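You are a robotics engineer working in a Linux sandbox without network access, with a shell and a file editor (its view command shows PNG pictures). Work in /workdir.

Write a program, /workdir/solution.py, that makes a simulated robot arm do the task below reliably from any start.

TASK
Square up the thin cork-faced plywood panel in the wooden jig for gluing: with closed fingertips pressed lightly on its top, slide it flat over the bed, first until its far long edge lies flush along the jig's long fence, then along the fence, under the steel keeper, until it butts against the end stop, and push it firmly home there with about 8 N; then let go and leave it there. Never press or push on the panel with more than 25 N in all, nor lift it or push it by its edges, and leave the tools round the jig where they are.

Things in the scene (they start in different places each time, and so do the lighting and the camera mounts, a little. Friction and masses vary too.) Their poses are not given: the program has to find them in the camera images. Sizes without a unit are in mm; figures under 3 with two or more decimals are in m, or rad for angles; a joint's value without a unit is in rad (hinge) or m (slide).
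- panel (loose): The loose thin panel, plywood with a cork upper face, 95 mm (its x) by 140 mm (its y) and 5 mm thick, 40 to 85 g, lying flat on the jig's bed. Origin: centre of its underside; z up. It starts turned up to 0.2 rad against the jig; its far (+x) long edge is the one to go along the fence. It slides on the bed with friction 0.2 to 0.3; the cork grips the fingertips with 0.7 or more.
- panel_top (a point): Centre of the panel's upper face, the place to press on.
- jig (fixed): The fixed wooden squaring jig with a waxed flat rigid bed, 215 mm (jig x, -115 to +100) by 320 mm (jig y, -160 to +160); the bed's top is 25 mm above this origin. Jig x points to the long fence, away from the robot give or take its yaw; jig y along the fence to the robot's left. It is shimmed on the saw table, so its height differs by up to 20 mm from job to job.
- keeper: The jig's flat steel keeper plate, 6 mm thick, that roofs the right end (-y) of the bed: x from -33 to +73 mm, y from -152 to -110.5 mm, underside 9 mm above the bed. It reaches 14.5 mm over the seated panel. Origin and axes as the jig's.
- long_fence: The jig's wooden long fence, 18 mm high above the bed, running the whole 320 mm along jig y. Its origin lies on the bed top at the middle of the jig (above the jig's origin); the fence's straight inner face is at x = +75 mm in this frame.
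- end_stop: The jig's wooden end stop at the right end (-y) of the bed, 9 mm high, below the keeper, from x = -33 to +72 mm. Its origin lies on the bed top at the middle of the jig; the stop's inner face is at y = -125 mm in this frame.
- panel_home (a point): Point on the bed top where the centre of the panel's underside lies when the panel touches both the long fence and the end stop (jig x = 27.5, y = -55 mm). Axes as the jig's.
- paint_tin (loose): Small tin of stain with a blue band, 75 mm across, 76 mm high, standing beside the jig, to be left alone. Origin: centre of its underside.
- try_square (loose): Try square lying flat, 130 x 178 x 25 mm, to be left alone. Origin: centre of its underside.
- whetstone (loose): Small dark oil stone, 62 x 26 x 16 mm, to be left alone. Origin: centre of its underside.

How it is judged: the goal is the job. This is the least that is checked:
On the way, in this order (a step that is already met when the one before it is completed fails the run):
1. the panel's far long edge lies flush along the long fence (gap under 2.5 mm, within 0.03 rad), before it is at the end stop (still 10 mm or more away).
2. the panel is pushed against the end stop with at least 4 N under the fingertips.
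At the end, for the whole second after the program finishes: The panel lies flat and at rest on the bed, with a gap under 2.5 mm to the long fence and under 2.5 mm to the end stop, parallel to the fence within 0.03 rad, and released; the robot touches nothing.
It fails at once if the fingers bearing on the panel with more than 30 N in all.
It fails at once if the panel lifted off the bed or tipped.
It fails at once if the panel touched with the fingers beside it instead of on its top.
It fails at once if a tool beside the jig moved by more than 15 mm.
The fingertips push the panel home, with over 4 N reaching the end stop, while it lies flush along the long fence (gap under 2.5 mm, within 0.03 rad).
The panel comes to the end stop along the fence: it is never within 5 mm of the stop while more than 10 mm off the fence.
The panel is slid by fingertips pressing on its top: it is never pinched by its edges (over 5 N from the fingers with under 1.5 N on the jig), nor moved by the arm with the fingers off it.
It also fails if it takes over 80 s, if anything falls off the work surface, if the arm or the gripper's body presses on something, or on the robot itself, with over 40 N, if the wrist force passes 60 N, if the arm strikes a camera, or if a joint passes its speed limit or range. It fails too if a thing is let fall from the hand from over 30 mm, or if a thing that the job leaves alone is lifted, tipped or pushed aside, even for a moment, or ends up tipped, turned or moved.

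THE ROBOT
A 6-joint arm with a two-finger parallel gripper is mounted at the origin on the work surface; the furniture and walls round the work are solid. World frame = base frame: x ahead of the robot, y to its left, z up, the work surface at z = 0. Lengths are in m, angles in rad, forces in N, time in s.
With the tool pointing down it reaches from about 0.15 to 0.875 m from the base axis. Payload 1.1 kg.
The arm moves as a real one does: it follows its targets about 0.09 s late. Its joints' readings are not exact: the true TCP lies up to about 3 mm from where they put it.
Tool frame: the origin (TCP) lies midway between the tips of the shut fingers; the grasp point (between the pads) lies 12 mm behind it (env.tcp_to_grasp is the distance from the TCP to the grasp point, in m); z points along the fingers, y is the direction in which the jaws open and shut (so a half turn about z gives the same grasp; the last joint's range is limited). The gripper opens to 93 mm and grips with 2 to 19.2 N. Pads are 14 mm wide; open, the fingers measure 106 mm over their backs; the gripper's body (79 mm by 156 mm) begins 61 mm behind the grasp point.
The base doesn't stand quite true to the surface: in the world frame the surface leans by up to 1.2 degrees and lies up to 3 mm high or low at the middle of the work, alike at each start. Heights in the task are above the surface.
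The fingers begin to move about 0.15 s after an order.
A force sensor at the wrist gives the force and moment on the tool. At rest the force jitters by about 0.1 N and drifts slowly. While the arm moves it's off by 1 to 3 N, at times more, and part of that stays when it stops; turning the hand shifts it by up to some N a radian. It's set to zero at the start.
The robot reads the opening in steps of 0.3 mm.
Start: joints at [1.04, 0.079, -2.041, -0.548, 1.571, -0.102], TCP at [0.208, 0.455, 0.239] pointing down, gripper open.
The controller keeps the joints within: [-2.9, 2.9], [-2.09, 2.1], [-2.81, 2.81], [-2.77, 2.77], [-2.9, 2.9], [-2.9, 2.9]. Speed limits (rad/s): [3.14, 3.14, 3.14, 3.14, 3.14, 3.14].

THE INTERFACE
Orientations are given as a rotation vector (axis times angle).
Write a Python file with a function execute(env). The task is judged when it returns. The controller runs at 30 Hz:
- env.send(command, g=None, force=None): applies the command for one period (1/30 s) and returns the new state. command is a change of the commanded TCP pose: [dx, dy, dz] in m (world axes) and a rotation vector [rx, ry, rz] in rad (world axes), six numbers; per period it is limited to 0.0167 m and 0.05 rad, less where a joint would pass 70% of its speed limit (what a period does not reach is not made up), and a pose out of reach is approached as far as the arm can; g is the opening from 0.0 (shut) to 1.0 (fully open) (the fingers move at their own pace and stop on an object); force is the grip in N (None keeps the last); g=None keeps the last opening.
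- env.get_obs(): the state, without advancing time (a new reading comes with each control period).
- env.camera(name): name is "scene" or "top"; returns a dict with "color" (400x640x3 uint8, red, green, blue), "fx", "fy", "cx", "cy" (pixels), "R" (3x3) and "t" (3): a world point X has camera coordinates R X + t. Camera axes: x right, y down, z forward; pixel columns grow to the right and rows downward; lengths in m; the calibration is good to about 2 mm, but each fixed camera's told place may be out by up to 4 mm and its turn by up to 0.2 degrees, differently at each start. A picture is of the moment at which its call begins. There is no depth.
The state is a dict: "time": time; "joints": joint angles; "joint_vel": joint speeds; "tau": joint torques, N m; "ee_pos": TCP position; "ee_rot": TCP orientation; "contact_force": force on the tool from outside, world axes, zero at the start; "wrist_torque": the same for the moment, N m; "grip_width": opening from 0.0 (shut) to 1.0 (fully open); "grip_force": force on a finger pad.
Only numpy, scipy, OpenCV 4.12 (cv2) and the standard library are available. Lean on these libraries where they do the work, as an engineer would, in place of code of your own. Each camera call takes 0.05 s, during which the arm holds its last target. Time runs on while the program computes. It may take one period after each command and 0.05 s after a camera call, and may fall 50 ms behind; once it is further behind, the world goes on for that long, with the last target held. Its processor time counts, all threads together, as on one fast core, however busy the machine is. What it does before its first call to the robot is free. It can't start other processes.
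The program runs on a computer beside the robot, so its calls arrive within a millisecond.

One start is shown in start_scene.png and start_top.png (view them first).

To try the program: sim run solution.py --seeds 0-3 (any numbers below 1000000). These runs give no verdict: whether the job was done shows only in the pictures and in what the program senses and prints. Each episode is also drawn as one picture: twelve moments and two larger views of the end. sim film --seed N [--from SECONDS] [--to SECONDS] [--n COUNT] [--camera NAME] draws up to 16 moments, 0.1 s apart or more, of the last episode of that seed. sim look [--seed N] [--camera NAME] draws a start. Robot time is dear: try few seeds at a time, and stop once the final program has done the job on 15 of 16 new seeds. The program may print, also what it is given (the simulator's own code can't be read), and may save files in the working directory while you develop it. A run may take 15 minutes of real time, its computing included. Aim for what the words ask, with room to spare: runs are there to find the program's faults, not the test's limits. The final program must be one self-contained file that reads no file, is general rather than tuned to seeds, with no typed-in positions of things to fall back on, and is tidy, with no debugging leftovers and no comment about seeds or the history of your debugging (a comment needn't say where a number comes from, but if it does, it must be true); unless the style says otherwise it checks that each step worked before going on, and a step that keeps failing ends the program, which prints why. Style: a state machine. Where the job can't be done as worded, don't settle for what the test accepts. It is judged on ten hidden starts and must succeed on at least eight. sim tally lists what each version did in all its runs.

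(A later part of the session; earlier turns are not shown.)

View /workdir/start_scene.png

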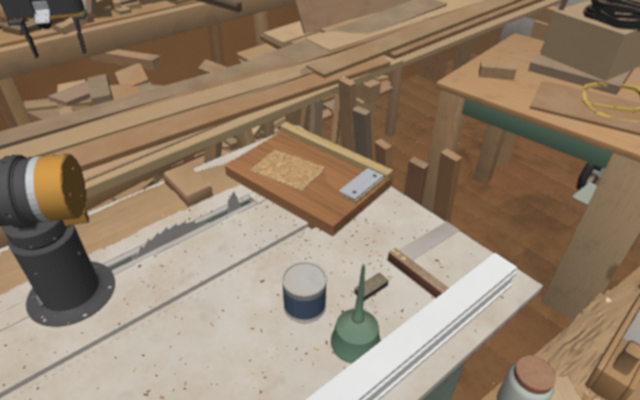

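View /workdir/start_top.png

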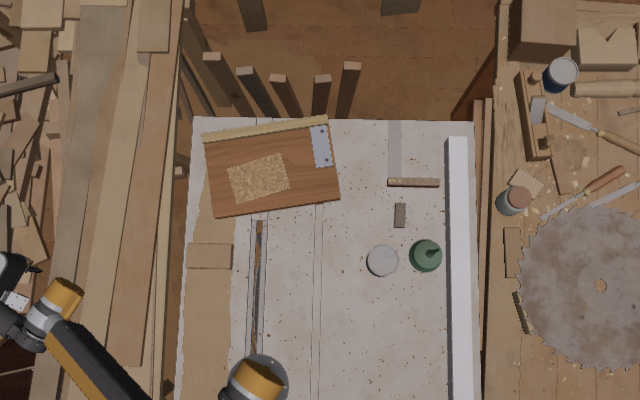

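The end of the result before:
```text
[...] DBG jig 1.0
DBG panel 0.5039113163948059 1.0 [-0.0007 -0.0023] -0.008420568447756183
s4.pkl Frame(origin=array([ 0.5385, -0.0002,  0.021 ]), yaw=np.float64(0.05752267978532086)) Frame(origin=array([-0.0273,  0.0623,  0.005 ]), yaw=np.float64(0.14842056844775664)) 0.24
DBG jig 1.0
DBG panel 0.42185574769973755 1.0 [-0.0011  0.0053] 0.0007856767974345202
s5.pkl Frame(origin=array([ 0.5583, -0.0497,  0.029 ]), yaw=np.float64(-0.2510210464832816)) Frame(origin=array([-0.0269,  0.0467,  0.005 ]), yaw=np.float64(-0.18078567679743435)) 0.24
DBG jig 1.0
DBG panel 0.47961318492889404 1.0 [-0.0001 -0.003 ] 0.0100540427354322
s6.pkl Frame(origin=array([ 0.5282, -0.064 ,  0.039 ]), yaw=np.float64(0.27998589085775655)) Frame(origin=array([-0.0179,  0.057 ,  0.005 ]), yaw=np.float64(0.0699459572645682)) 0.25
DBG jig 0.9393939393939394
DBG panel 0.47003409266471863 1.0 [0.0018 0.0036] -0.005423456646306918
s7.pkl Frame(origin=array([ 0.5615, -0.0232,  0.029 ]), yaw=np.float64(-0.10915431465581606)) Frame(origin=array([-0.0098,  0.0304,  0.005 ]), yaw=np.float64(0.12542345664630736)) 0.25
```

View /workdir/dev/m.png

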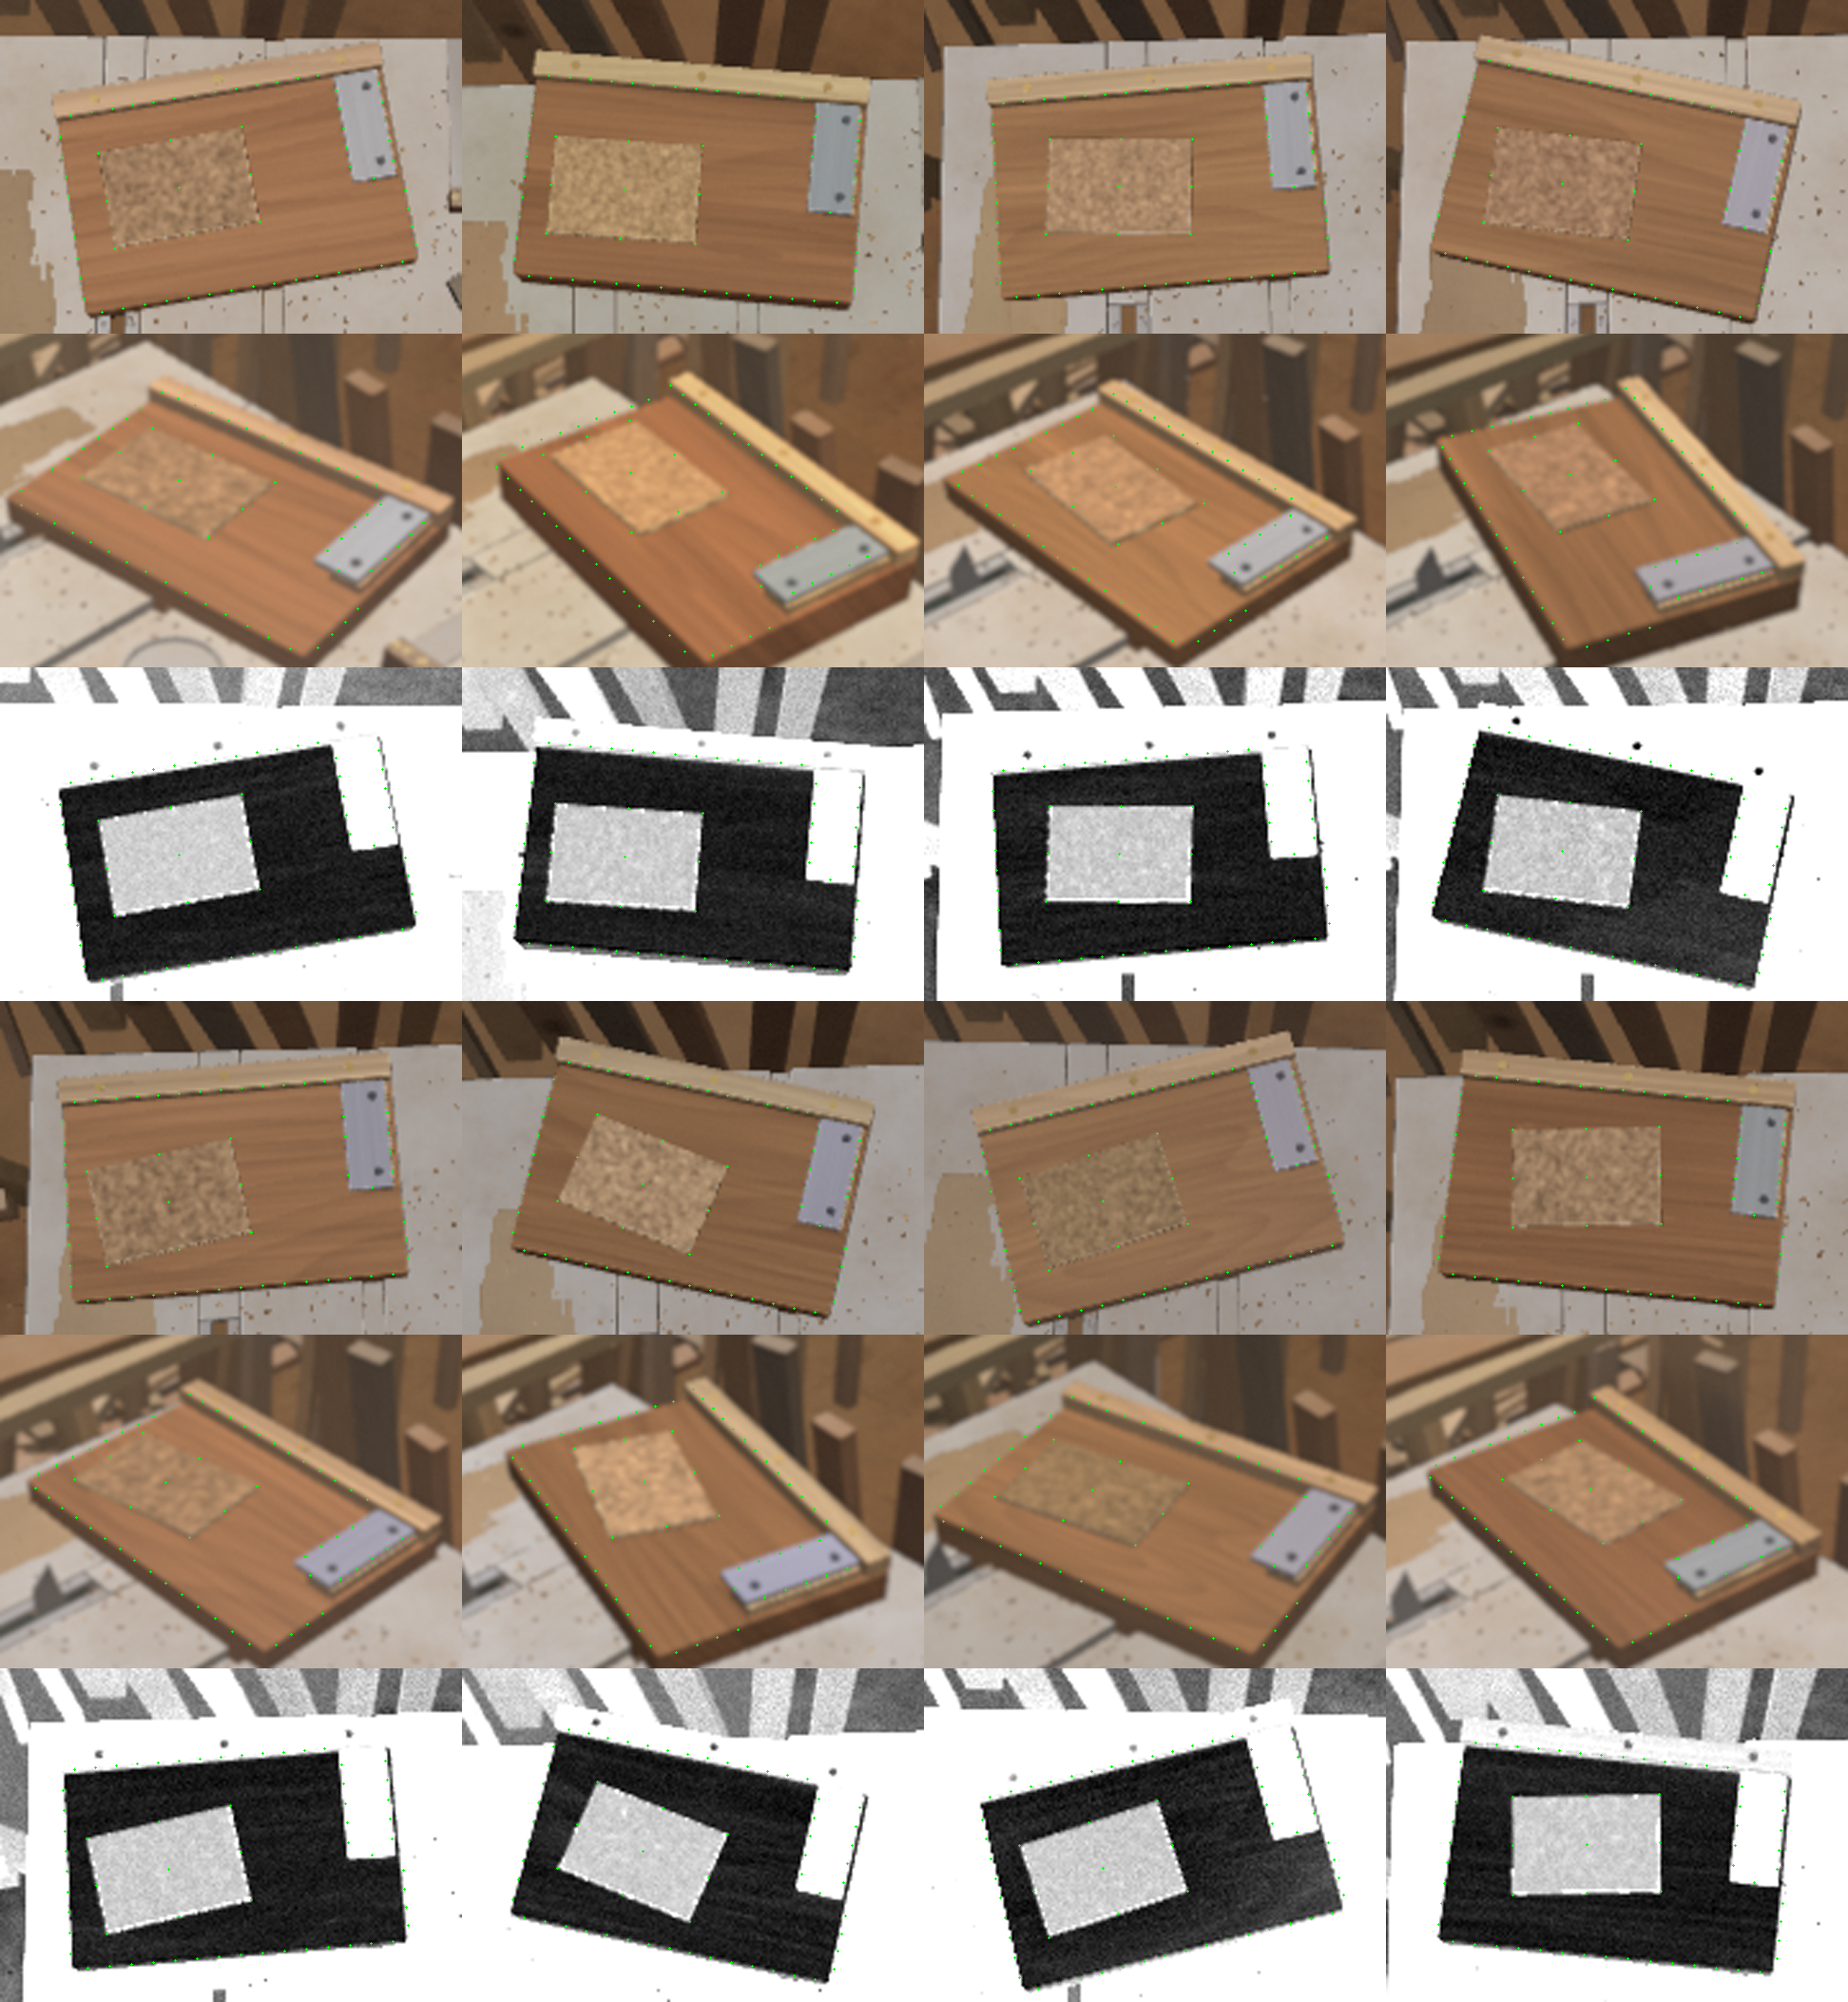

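```bash
cd /workdir/dev; cp vision.py probe.py; cat >> probe.py <<'E'
def execute(env):
    import pickle
    top,sc=View(env,'top'),View(env,'scene'); j=find_jig(top,sc); p=find_panel(top,j)
    o=env.get_obs(); tgt=o['ee_pos'].copy(); L=[]; ph=[0]; z0=np.zeros(3)
    def step(d,r=(0,0,0)):
        nonlocal o
        o=env.send(np.r_[d,r],g=0.0,force=19.2); tgt[:]+=d
        L.append(np.r_[o['time'],ph[0],j.to_local(tgt),j.to_local(o['ee_pos']),o['contact_force']@j.axes,o['wrist_torque']@j.axes,o['grip_width']])
        return (o['contact_force']-z0)@j.axes
    def move(P,T,R=None):
        d=P-tgt; r=np.zeros(3) if R is None else (R*Rotation.from_rotvec(o['ee_rot']).inv()).as_rotvec()
        s=np.diff((1-np.cos(np.linspace(0,np.pi,int(T*30))))/2)
        for k in s: step(d*k,r*k)
    def hold(n):
        for _ in range(n): f=step(np.zeros(3))
        return f
    P=j.to_parent(p.origin)
    move(np.r_[P[:2],tgt[2]],3,Rotation.from_euler('xz',[np.pi,j.yaw+p.yaw]))
    move(P+[0,0,.02],1.5); f=hold(20); z0=o['contact_force'].copy(); f=hold(1); ph[0]=1
    for _ in range(200):
        f=step(np.array([0,0,-.0002]))
        if f[2]>4: break
    hold(20); ph[0]=2
    for _ in range(3):
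        step(np.array([0,0,-.0002])); f=hold(15)
        if f[2]>10: break
    ph[0]=3
    def zc(f): return np.clip((f[2]-8)*1e-5,-2e-4,2e-4)
    n=int((HOME[0]-p.origin[0]+.006)/.0004)
    for i in range(n):
        f=step(j.axes@[.0004,0,zc(f)],(0,0,-p.yaw/n))
    hold(15); ph[0]=4
    for i in range(30): f=step(j.axes@[-.0001*(f[0]<-2),0,zc(f)])
    for i in range(int((p.origin[1]-HOME[1]+.006)/.0006)):
        f=step(j.axes@[(f[0]+2)*1e-5,-.0006,zc(f)])
    hold(15); ph[0]=5
    move(tgt+[0,0,.02],1.5); hold(20)
    pickle.dump(np.array(L),open('/workdir/dev/log.pkl','wb')); print(j,p)
E
sim run probe.py --seeds 5
cat > pl.py <<'E'
import pickle,sys,numpy as np
import matplotlib; matplotlib.use('Agg'); import matplotlib.pyplot as P
E
python3 pl.py; ls ../pics . 
python3 -c "
import pickle,numpy as np
np.set_printoptions(precision=2,suppress=True,linewidth=200,threshold=99999)
L=pickle.load(open('log.pkl','rb'));L[:,2:8]*=1000;L[:,-1]*=93
print(L[::8])"
```

```text
seed 5: ran (27.94 s, 0.17 s of it while the program computed)
  peaks (forces smoothed over 0.04 s; joint_speed as a share of its limit): {'wrist_N': 34.03, 'joint_speed': 0.21}
  printed:
    DBG jig 1.0
    DBG panel 0.42185574769973755 1.0 [-0.00110758  0.00530463] 0.0007856767974345202
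    Frame(origin=array([ 0.55826932, -0.04968015,  0.029     ]), yaw=np.float64(-0.2510210464832816)) Frame(origin=array([-0.02689242,  0.04669537,  0.005     ]), yaw=np.float64(-0.18078567679743435))
seed 5 drawn, picture: /workdir/dev/pics/film_9_5.png
1 run
.:
grab.py
log.pkl
m.png
pics
pl.py
probe.py
s0.pkl
s1.pkl
s2.pkl
s3.pkl
s4.pkl
s5.pkl
s6.pkl
s7.pkl
tv.py
v.py
vision.py
z.png

../pics:
[[   0.51    0.   -464.76  400.86  208.87 -464.9   400.96  208.86    0.03    0.11   -0.01    0.01    0.     -0.     92.86]
 [   0.78    0.   -453.94  392.1   208.87 -459.29  396.87  209.5    -0.16    0.13   -0.51   -0.01    0.      0.     60.71]
 [   1.04    0.   -426.63  370.02  208.87 -436.39  378.61  209.54   -0.63    0.66    0.56    0.01   -0.01    0.      1.49]
 [   1.31    0.   -385.01  336.36  208.87 -398.87  348.32  209.65   -0.65    1.42   -0.39    0.02   -0.03   -0.01    0.6 ]
 [   1.57    0.   -332.37  293.78  208.87 -349.2   308.49  209.97    1.13    0.73   -0.41    0.01   -0.05   -0.01    0.6 ]
 [   1.84    0.   -272.88  245.66  208.87 -291.38  261.72  210.12    1.71    0.58   -0.54    0.02   -0.09   -0.02    0.6 ]
 [   2.11    0.   -211.25  195.81  208.87 -230.98  211.13  210.08    2.64    0.53    0.05    0.01   -0.11   -0.03    0.6 ]
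 [   2.38    0.   -152.37  148.18  208.87 -170.9   162.4   210.16    1.48   -0.25    0.9    -0.01   -0.14   -0.05    0.6 ]
 [   2.64    0.   -100.89  106.55  208.87 -116.6   118.56  210.28    2.74    0.55    0.73   -0.03   -0.18   -0.08    0.6 ]
 [   2.91    0.    -60.9    74.2   208.87  -72.6    82.96  210.32    3.3    -0.89   -0.07   -0.03   -0.19   -0.09    0.6 ]
 [   3.17    0.    -35.57   53.71  208.87  -41.85   59.11  209.71    3.78   -1.74    0.81   -0.05   -0.2    -0.09    0.6 ]
 [   3.44    0.    -26.89   46.7   208.87  -27.76   48.09  209.45    2.85   -1.03   -0.07   -0.06   -0.2    -0.11    0.6 ]
 [   3.71    0.    -26.89   46.7   194.27  -25.86   47.57  203.79    3.52   -0.35    0.22   -0.05   -0.19   -0.1     0.6 ]
 [   3.98    0.    -26.89   46.7   155.12  -26.38   47.48  170.28    3.79   -0.55    0.32   -0.05   -0.18   -0.1     0.6 ]
 [   4.24    0.    -26.89   46.7   103.85  -26.45   47.46  121.1     4.4    -0.1     0.33   -0.06   -0.2    -0.11    0.6 ]
 [   4.51    0.    -26.89   46.7    56.73  -26.69   47.44   70.61    2.32   -0.42   -0.04   -0.06   -0.2    -0.11    0.6 ]
 [   4.78    0.    -26.89   46.7    28.72  -27.     47.38   34.89    2.23   -0.96   -0.29   -0.05   -0.2    -0.1     0.6 ]
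 [   5.04    0.    -26.89   46.7    25.    -26.71   47.42   25.57    3.22   -0.29    0.06   -0.04   -0.2    -0.11    0.6 ]
 [   5.31    0.    -26.89   46.7    25.    -26.68   47.4    25.6     3.18   -0.68   -0.01   -0.04   -0.19   -0.1     0.6 ]
 [   5.58    0.    -26.89   46.7    25.    -26.69   47.4    25.59    3.     -0.58    0.15   -0.05   -0.2    -0.1     0.6 ]
 [   5.84    1.    -26.89   46.7    23.6   -26.43   47.28   25.52    3.09   -0.69    0.3    -0.05   -0.18   -0.1     0.6 ]
 [   6.11    1.    -26.89   46.7    22.    -26.53   47.25   23.42    3.24   -0.66   -0.03   -0.05   -0.2    -0.11    0.6 ]
 [   6.38    1.    -26.89   46.7    20.4   -26.71   47.22   21.57    3.09   -0.53   -0.03   -0.06   -0.19   -0.11    0.6 ]
 [   6.64    1.    -26.89   46.7    18.8   -26.65   47.24   19.98    3.2    -0.54    0.07   -0.06   -0.2    -0.1     0.6 ]
 [   6.91    1.    -26.89   46.7    17.2   -26.75   47.23   18.32    3.26   -0.68   -0.15   -0.05   -0.2    -0.1     0.6 ]
 [   7.17    1.    -26.89   46.7    15.6   -26.72   47.24   16.73    2.92   -0.77    0.09   -0.06   -0.2    -0.11    0.6 ]
 [   7.44    1.    -26.89   46.7    14.    -26.68   47.23   15.16    3.03   -0.94    0.06   -0.06   -0.18   -0.09    0.6 ]
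 [   7.71    1.    -26.89   46.7    12.4   -26.65   47.24   13.58    3.02   -0.96   -0.13   -0.08   -0.19   -0.11    0.6 ]
 [   7.97    1.    -26.89   46.7    10.8   -26.63   47.24   12.      3.12   -0.61    0.04   -0.07   -0.19   -0.09    0.6 ]
 [   8.24    1.    -26.89   46.7     9.2   -26.78   47.22   10.29    2.98   -0.62   -0.07   -0.06   -0.19   -0.1     0.6 ]
 [   8.51    1.    -26.89   46.7     7.6   -26.78   47.22    8.69    3.07   -0.58   -0.03   -0.05   -0.19   -0.11    0.6 ]
 [   8.78    1.    -26.89   46.7     6.    -26.79   47.21    7.09    3.4    -0.52    0.16   -0.05   -0.19   -0.11    0.6 ]
 [   9.04    1.    -26.89   46.7     4.4   -26.81   47.21    5.49    2.97   -0.68    0.08   -0.04   -0.19   -0.1     0.6 ]
 [   9.31    1.    -26.89   46.7     3.    -26.36   47.29    4.61    1.41   -0.8     6.03   -0.08    0.11   -0.12    0.6 ]
 [   9.57    1.    -26.89   46.7     3.    -26.25   47.31    4.57    1.31   -0.82    6.67   -0.1     0.13   -0.11    0.6 ]
 [   9.84    1.    -26.89   46.7     3.    -26.24   47.31    4.57    1.2    -0.9     6.57   -0.11    0.14   -0.11    0.6 ]
 [  10.11    2.    -26.89   46.7     2.8   -26.15   47.32    4.55    1.32   -0.84    7.27   -0.11    0.15   -0.12    0.6 ]
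 [  10.38    2.    -26.89   46.7     2.8   -26.15   47.33    4.54    1.19   -1.07    7.22   -0.1     0.16   -0.1     0.6 ]
 [  10.64    2.    -26.89   46.7     2.6   -26.04   47.34    4.52    0.92   -1.02    7.98   -0.11    0.19   -0.11    0.6 ]
 [  10.91    2.    -26.89   46.7     2.6   -26.04   47.34    4.53    0.85   -1.07    7.92   -0.11    0.19   -0.1     0.6 ]
 [  11.18    2.    -26.89   46.7     2.4   -25.85   47.37    4.51    0.84   -1.01    8.29   -0.12    0.21   -0.1     0.6 ]
 [  11.44    2.    -26.89   46.7     2.4   -25.83   47.38    4.51    1.01   -1.01    8.27   -0.12    0.21   -0.11    0.6 ]
 [  11.71    3.    -24.89   46.7     2.39  -24.81   47.54    4.54    1.04   -1.16    7.62   -0.1     0.18   -0.1     0.6 ]
 [  11.97    3.    -21.69   46.7     2.33  -21.69   48.08    4.5     0.99   -0.86    7.53   -0.1     0.2    -0.11    0.6 ]
 [  12.24    3.    -18.49   46.7     2.28  -18.59   48.59    4.48    1.06   -0.81    7.77   -0.08    0.19   -0.12    0.6 ]
 [  12.51    3.    -15.29   46.7     2.23  -15.39   48.68    4.46    0.77   -0.7     7.36   -0.05    0.19   -0.11    0.6 ]
 [  12.78    3.    -12.09   46.7     2.17  -12.16   48.72    4.45    0.81   -0.76    7.91   -0.04    0.21   -0.1     0.6 ]
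 [  13.04    3.     -8.89   46.7     2.12   -8.95   48.73    4.42    0.63   -0.58    7.47   -0.05    0.2    -0.1     0.6 ]
 [  13.31    3.     -5.69   46.7     2.06   -5.72   48.74    4.4     0.84   -0.66    7.28   -0.05    0.19   -0.1     0.6 ]
 [  13.57    3.     -2.49   46.7     2.01   -2.5    48.74    4.37    0.5    -0.73    7.56   -0.06    0.2    -0.11    0.6 ]
 [  13.84    3.      0.71   46.7     1.96    0.72   48.76    4.35    0.94   -0.63    7.69   -0.04    0.2    -0.11    0.6 ]
 [  14.11    3.      3.91   46.7     1.93    3.92   48.76    4.33    0.4    -0.49    7.76   -0.04    0.21   -0.1     0.6 ]
 [  14.38    3.      7.11   46.7     1.89    7.14   48.78    4.33    0.84   -0.58    7.35   -0.04    0.21   -0.1     0.6 ]
 [  14.64    3.     10.31   46.7     1.85   10.35   48.77    4.3     0.79   -0.52    7.69   -0.04    0.21   -0.09    0.6 ]
 [  14.91    3.     13.51   46.7     1.82   13.55   48.79    4.28    0.53   -0.51    7.72   -0.03    0.22   -0.09    0.6 ]
 [  15.18    3.     16.71   46.7     1.79   16.76   48.79    4.27    0.46   -0.55    7.79   -0.04    0.23   -0.09    0.6 ]
 [  15.44    3.     19.91   46.7     1.74   19.97   48.8     4.24    0.54   -0.42    7.46   -0.04    0.21   -0.09    0.6 ]
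 [  15.71    3.     23.11   46.7     1.69   23.19   48.8     4.22    0.67   -0.59    7.29   -0.03    0.22   -0.09    0.6 ]
 [  15.97    3.     26.31   46.7     1.66   26.29   48.79    4.18   -0.48   -0.91    8.76   -0.08    0.4    -0.07    0.6 ]
 [  16.24    3.     29.51   46.7     1.92   28.     48.8     3.95  -11.12   -2.29   17.68   -0.35    2.36   -0.07    0.6 ]
 [  16.51    3.     32.71   46.7     3.     29.23   48.94    3.98   -1.42   -0.23    6.28   -0.04    0.55   -0.07    0.6 ]
 [  16.77    3.     33.11   46.7     2.98   31.3    49.08    4.01  -10.03   -0.97   14.02   -0.16    2.16   -0.1     0.6 ]
 [  17.04    3.     33.11   46.7     2.98   31.3    49.08    4.01  -10.06   -1.12   14.14   -0.16    2.15   -0.09    0.6 ]
 [  17.31    4.     32.31   46.7     3.39   31.3    49.08    4.     -9.83   -1.09   14.05   -0.16    2.15   -0.09    0.6 ]
 [  17.57    4.     31.51   46.7     3.84   31.2    49.07    4.07   -5.98   -0.54   11.21   -0.05    1.41   -0.08    0.6 ]
 [  17.84    4.     30.71   46.7     3.91   31.04   49.04    4.19   -1.39    0.33    7.08    0.08    0.6    -0.09    0.6 ]
 [  18.11    4.     30.11   45.5     3.74   30.89   49.01    4.26    1.98    0.99    4.76    0.17    0.02   -0.09    0.6 ]
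 [  18.38    4.     30.21   40.7     3.47   30.83   43.67    4.31    2.6     1.35    4.72    0.23   -0.17   -0.08    0.6 ]
 [  18.64    4.     30.37   35.9     3.21   30.89   38.32    4.3     2.13    1.62    5.66    0.3    -0.07   -0.08    0.6 ]
 [  18.91    4.     30.44   31.1     3.07   30.95   33.8     4.29    1.23    2.17    7.02    0.4     0.09   -0.09    0.6 ]
 [  19.18    4.     30.45   26.3     2.98   30.99   29.2     4.3     0.86    2.4     7.31    0.45    0.17   -0.08    0.6 ]
 [  19.44    4.     30.45   21.5     2.93   31.02   24.5     4.32    0.99    2.34    7.95    0.48    0.18   -0.09    0.6 ]
 [  19.71    4.     30.45   16.7     2.9    31.04   19.76    4.34    0.85    2.89    7.86    0.5     0.2    -0.09    0.6 ]
 [  19.98    4.     30.44   11.9     2.89   31.05   14.99    4.36    0.76    2.37    8.06    0.51    0.21   -0.08    0.6 ]
 [  20.24    4.     30.41    7.1     2.89   31.07   10.18    4.39    0.63    2.64    7.85    0.51    0.2    -0.09    0.6 ]
 [  20.51    4.     30.39    2.3     2.89   31.09    5.37    4.42    1.01    2.77    8.05    0.5     0.19   -0.09    0.6 ]
 [  20.77    4.     30.39   -2.5     2.88   31.11    0.57    4.45    0.88    2.4     8.09    0.51    0.2    -0.09    0.6 ]
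 [  21.04    4.     30.38   -7.3     2.91   31.13   -4.26    4.48    0.8     2.29    8.77    0.51    0.19   -0.08    0.6 ]
 [  21.31    4.     30.39  -12.1     2.95   31.15   -9.09    4.51    1.37    2.8     8.6     0.5     0.18   -0.09    0.6 ]
 [  21.57    4.     30.41  -16.9     2.97   31.16  -13.9     4.53    0.73    2.85    8.62    0.51    0.17   -0.09    0.6 ]
 [  21.84    4.     30.4   -21.7     3.     31.18  -18.72    4.56    1.2     2.78    8.31    0.51    0.16   -0.09    0.6 ]
 [  22.11    4.     30.41  -26.5     3.01   31.2   -23.53    4.58    1.1     3.01    8.18    0.51    0.18   -0.09    0.6 ]
 [  22.38    4.     30.4   -31.3     3.02   31.23  -28.34    4.62    0.78    2.95    8.77    0.51    0.16   -0.09    0.6 ]
 [  22.64    4.     30.4   -36.1     3.05   31.23  -33.17    4.63    0.81    2.52    8.48    0.51    0.16   -0.08    0.6 ]
 [  22.91    4.     30.4   -40.9     3.06   31.25  -37.99    4.66    0.82    2.69    8.28    0.5     0.14   -0.08    0.6 ]
 [  23.18    4.     30.4   -45.7     3.06   31.28  -42.78    4.7     0.67    2.69    8.39    0.5     0.16   -0.07    0.6 ]
 [  23.44    4.     30.38  -50.5     3.08   31.29  -47.61    4.73    1.37    2.42    8.34    0.5     0.14   -0.08    0.6 ]
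 [  23.71    4.     30.37  -55.3     3.09   31.31  -52.44    4.75    0.68    2.41    8.08    0.49    0.12   -0.08    0.6 ]
 [  23.98    4.     30.4   -60.1     3.08   31.42  -54.77    4.79    2.29    6.48    7.36    1.25   -0.12   -0.07    0.6 ]
 [  24.24    4.     30.42  -60.7     3.07   31.56  -57.02    4.8     2.48    6.04    7.55    1.19   -0.12   -0.07    0.6 ]
 [  24.51    4.     30.42  -60.7     3.07   31.56  -57.01    4.8     2.43    6.15    7.51    1.18   -0.11   -0.07    0.6 ]
 [  24.77    5.     30.42  -60.7     4.66   31.22  -58.61    4.94    4.32    2.78    3.53    0.5    -0.4    -0.08    0.6 ]
 [  25.04    5.     30.42  -60.7     8.92   29.26  -61.06    6.55    2.84   -0.41   -0.11   -0.04   -0.2    -0.1     0.6 ]
 [  25.31    5.     30.42  -60.7    14.49   29.62  -60.86   12.64    2.99   -0.59   -0.25   -0.04   -0.19   -0.09    0.6 ]
 [  25.57    5.     30.42  -60.7    19.62   30.31  -60.78   18.68    2.97   -0.33    0.01   -0.04   -0.18   -0.08    0.6 ]
 [  25.84    5.     30.42  -60.7    22.67   30.53  -60.26   22.67    2.99   -0.45    0.04   -0.05   -0.18   -0.09    0.6 ]
 [  26.11    5.     30.42  -60.7    23.07   30.56  -60.11   23.72    2.82   -0.46   -0.08   -0.04   -0.19   -0.09    0.6 ]
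 [  26.38    5.     30.42  -60.7    23.07   30.56  -60.08   23.73    2.85   -0.45   -0.03   -0.05   -0.19   -0.09    0.6 ]
 [  26.64    5.     30.42  -60.7    23.07   30.56  -60.09   23.73    2.9    -0.42   -0.18   -0.05   -0.18   -0.09    0.6 ]]
Traceback (most recent call last):
  File "/workdir/dev/pl.py", line 2, in <module>
    import matplotlib; matplotlib.use('Agg'); import matplotlib.pyplot as P
    ^^^^^^^^^^^^^^^^^
ModuleNotFoundError: No module named 'matplotlib'
```

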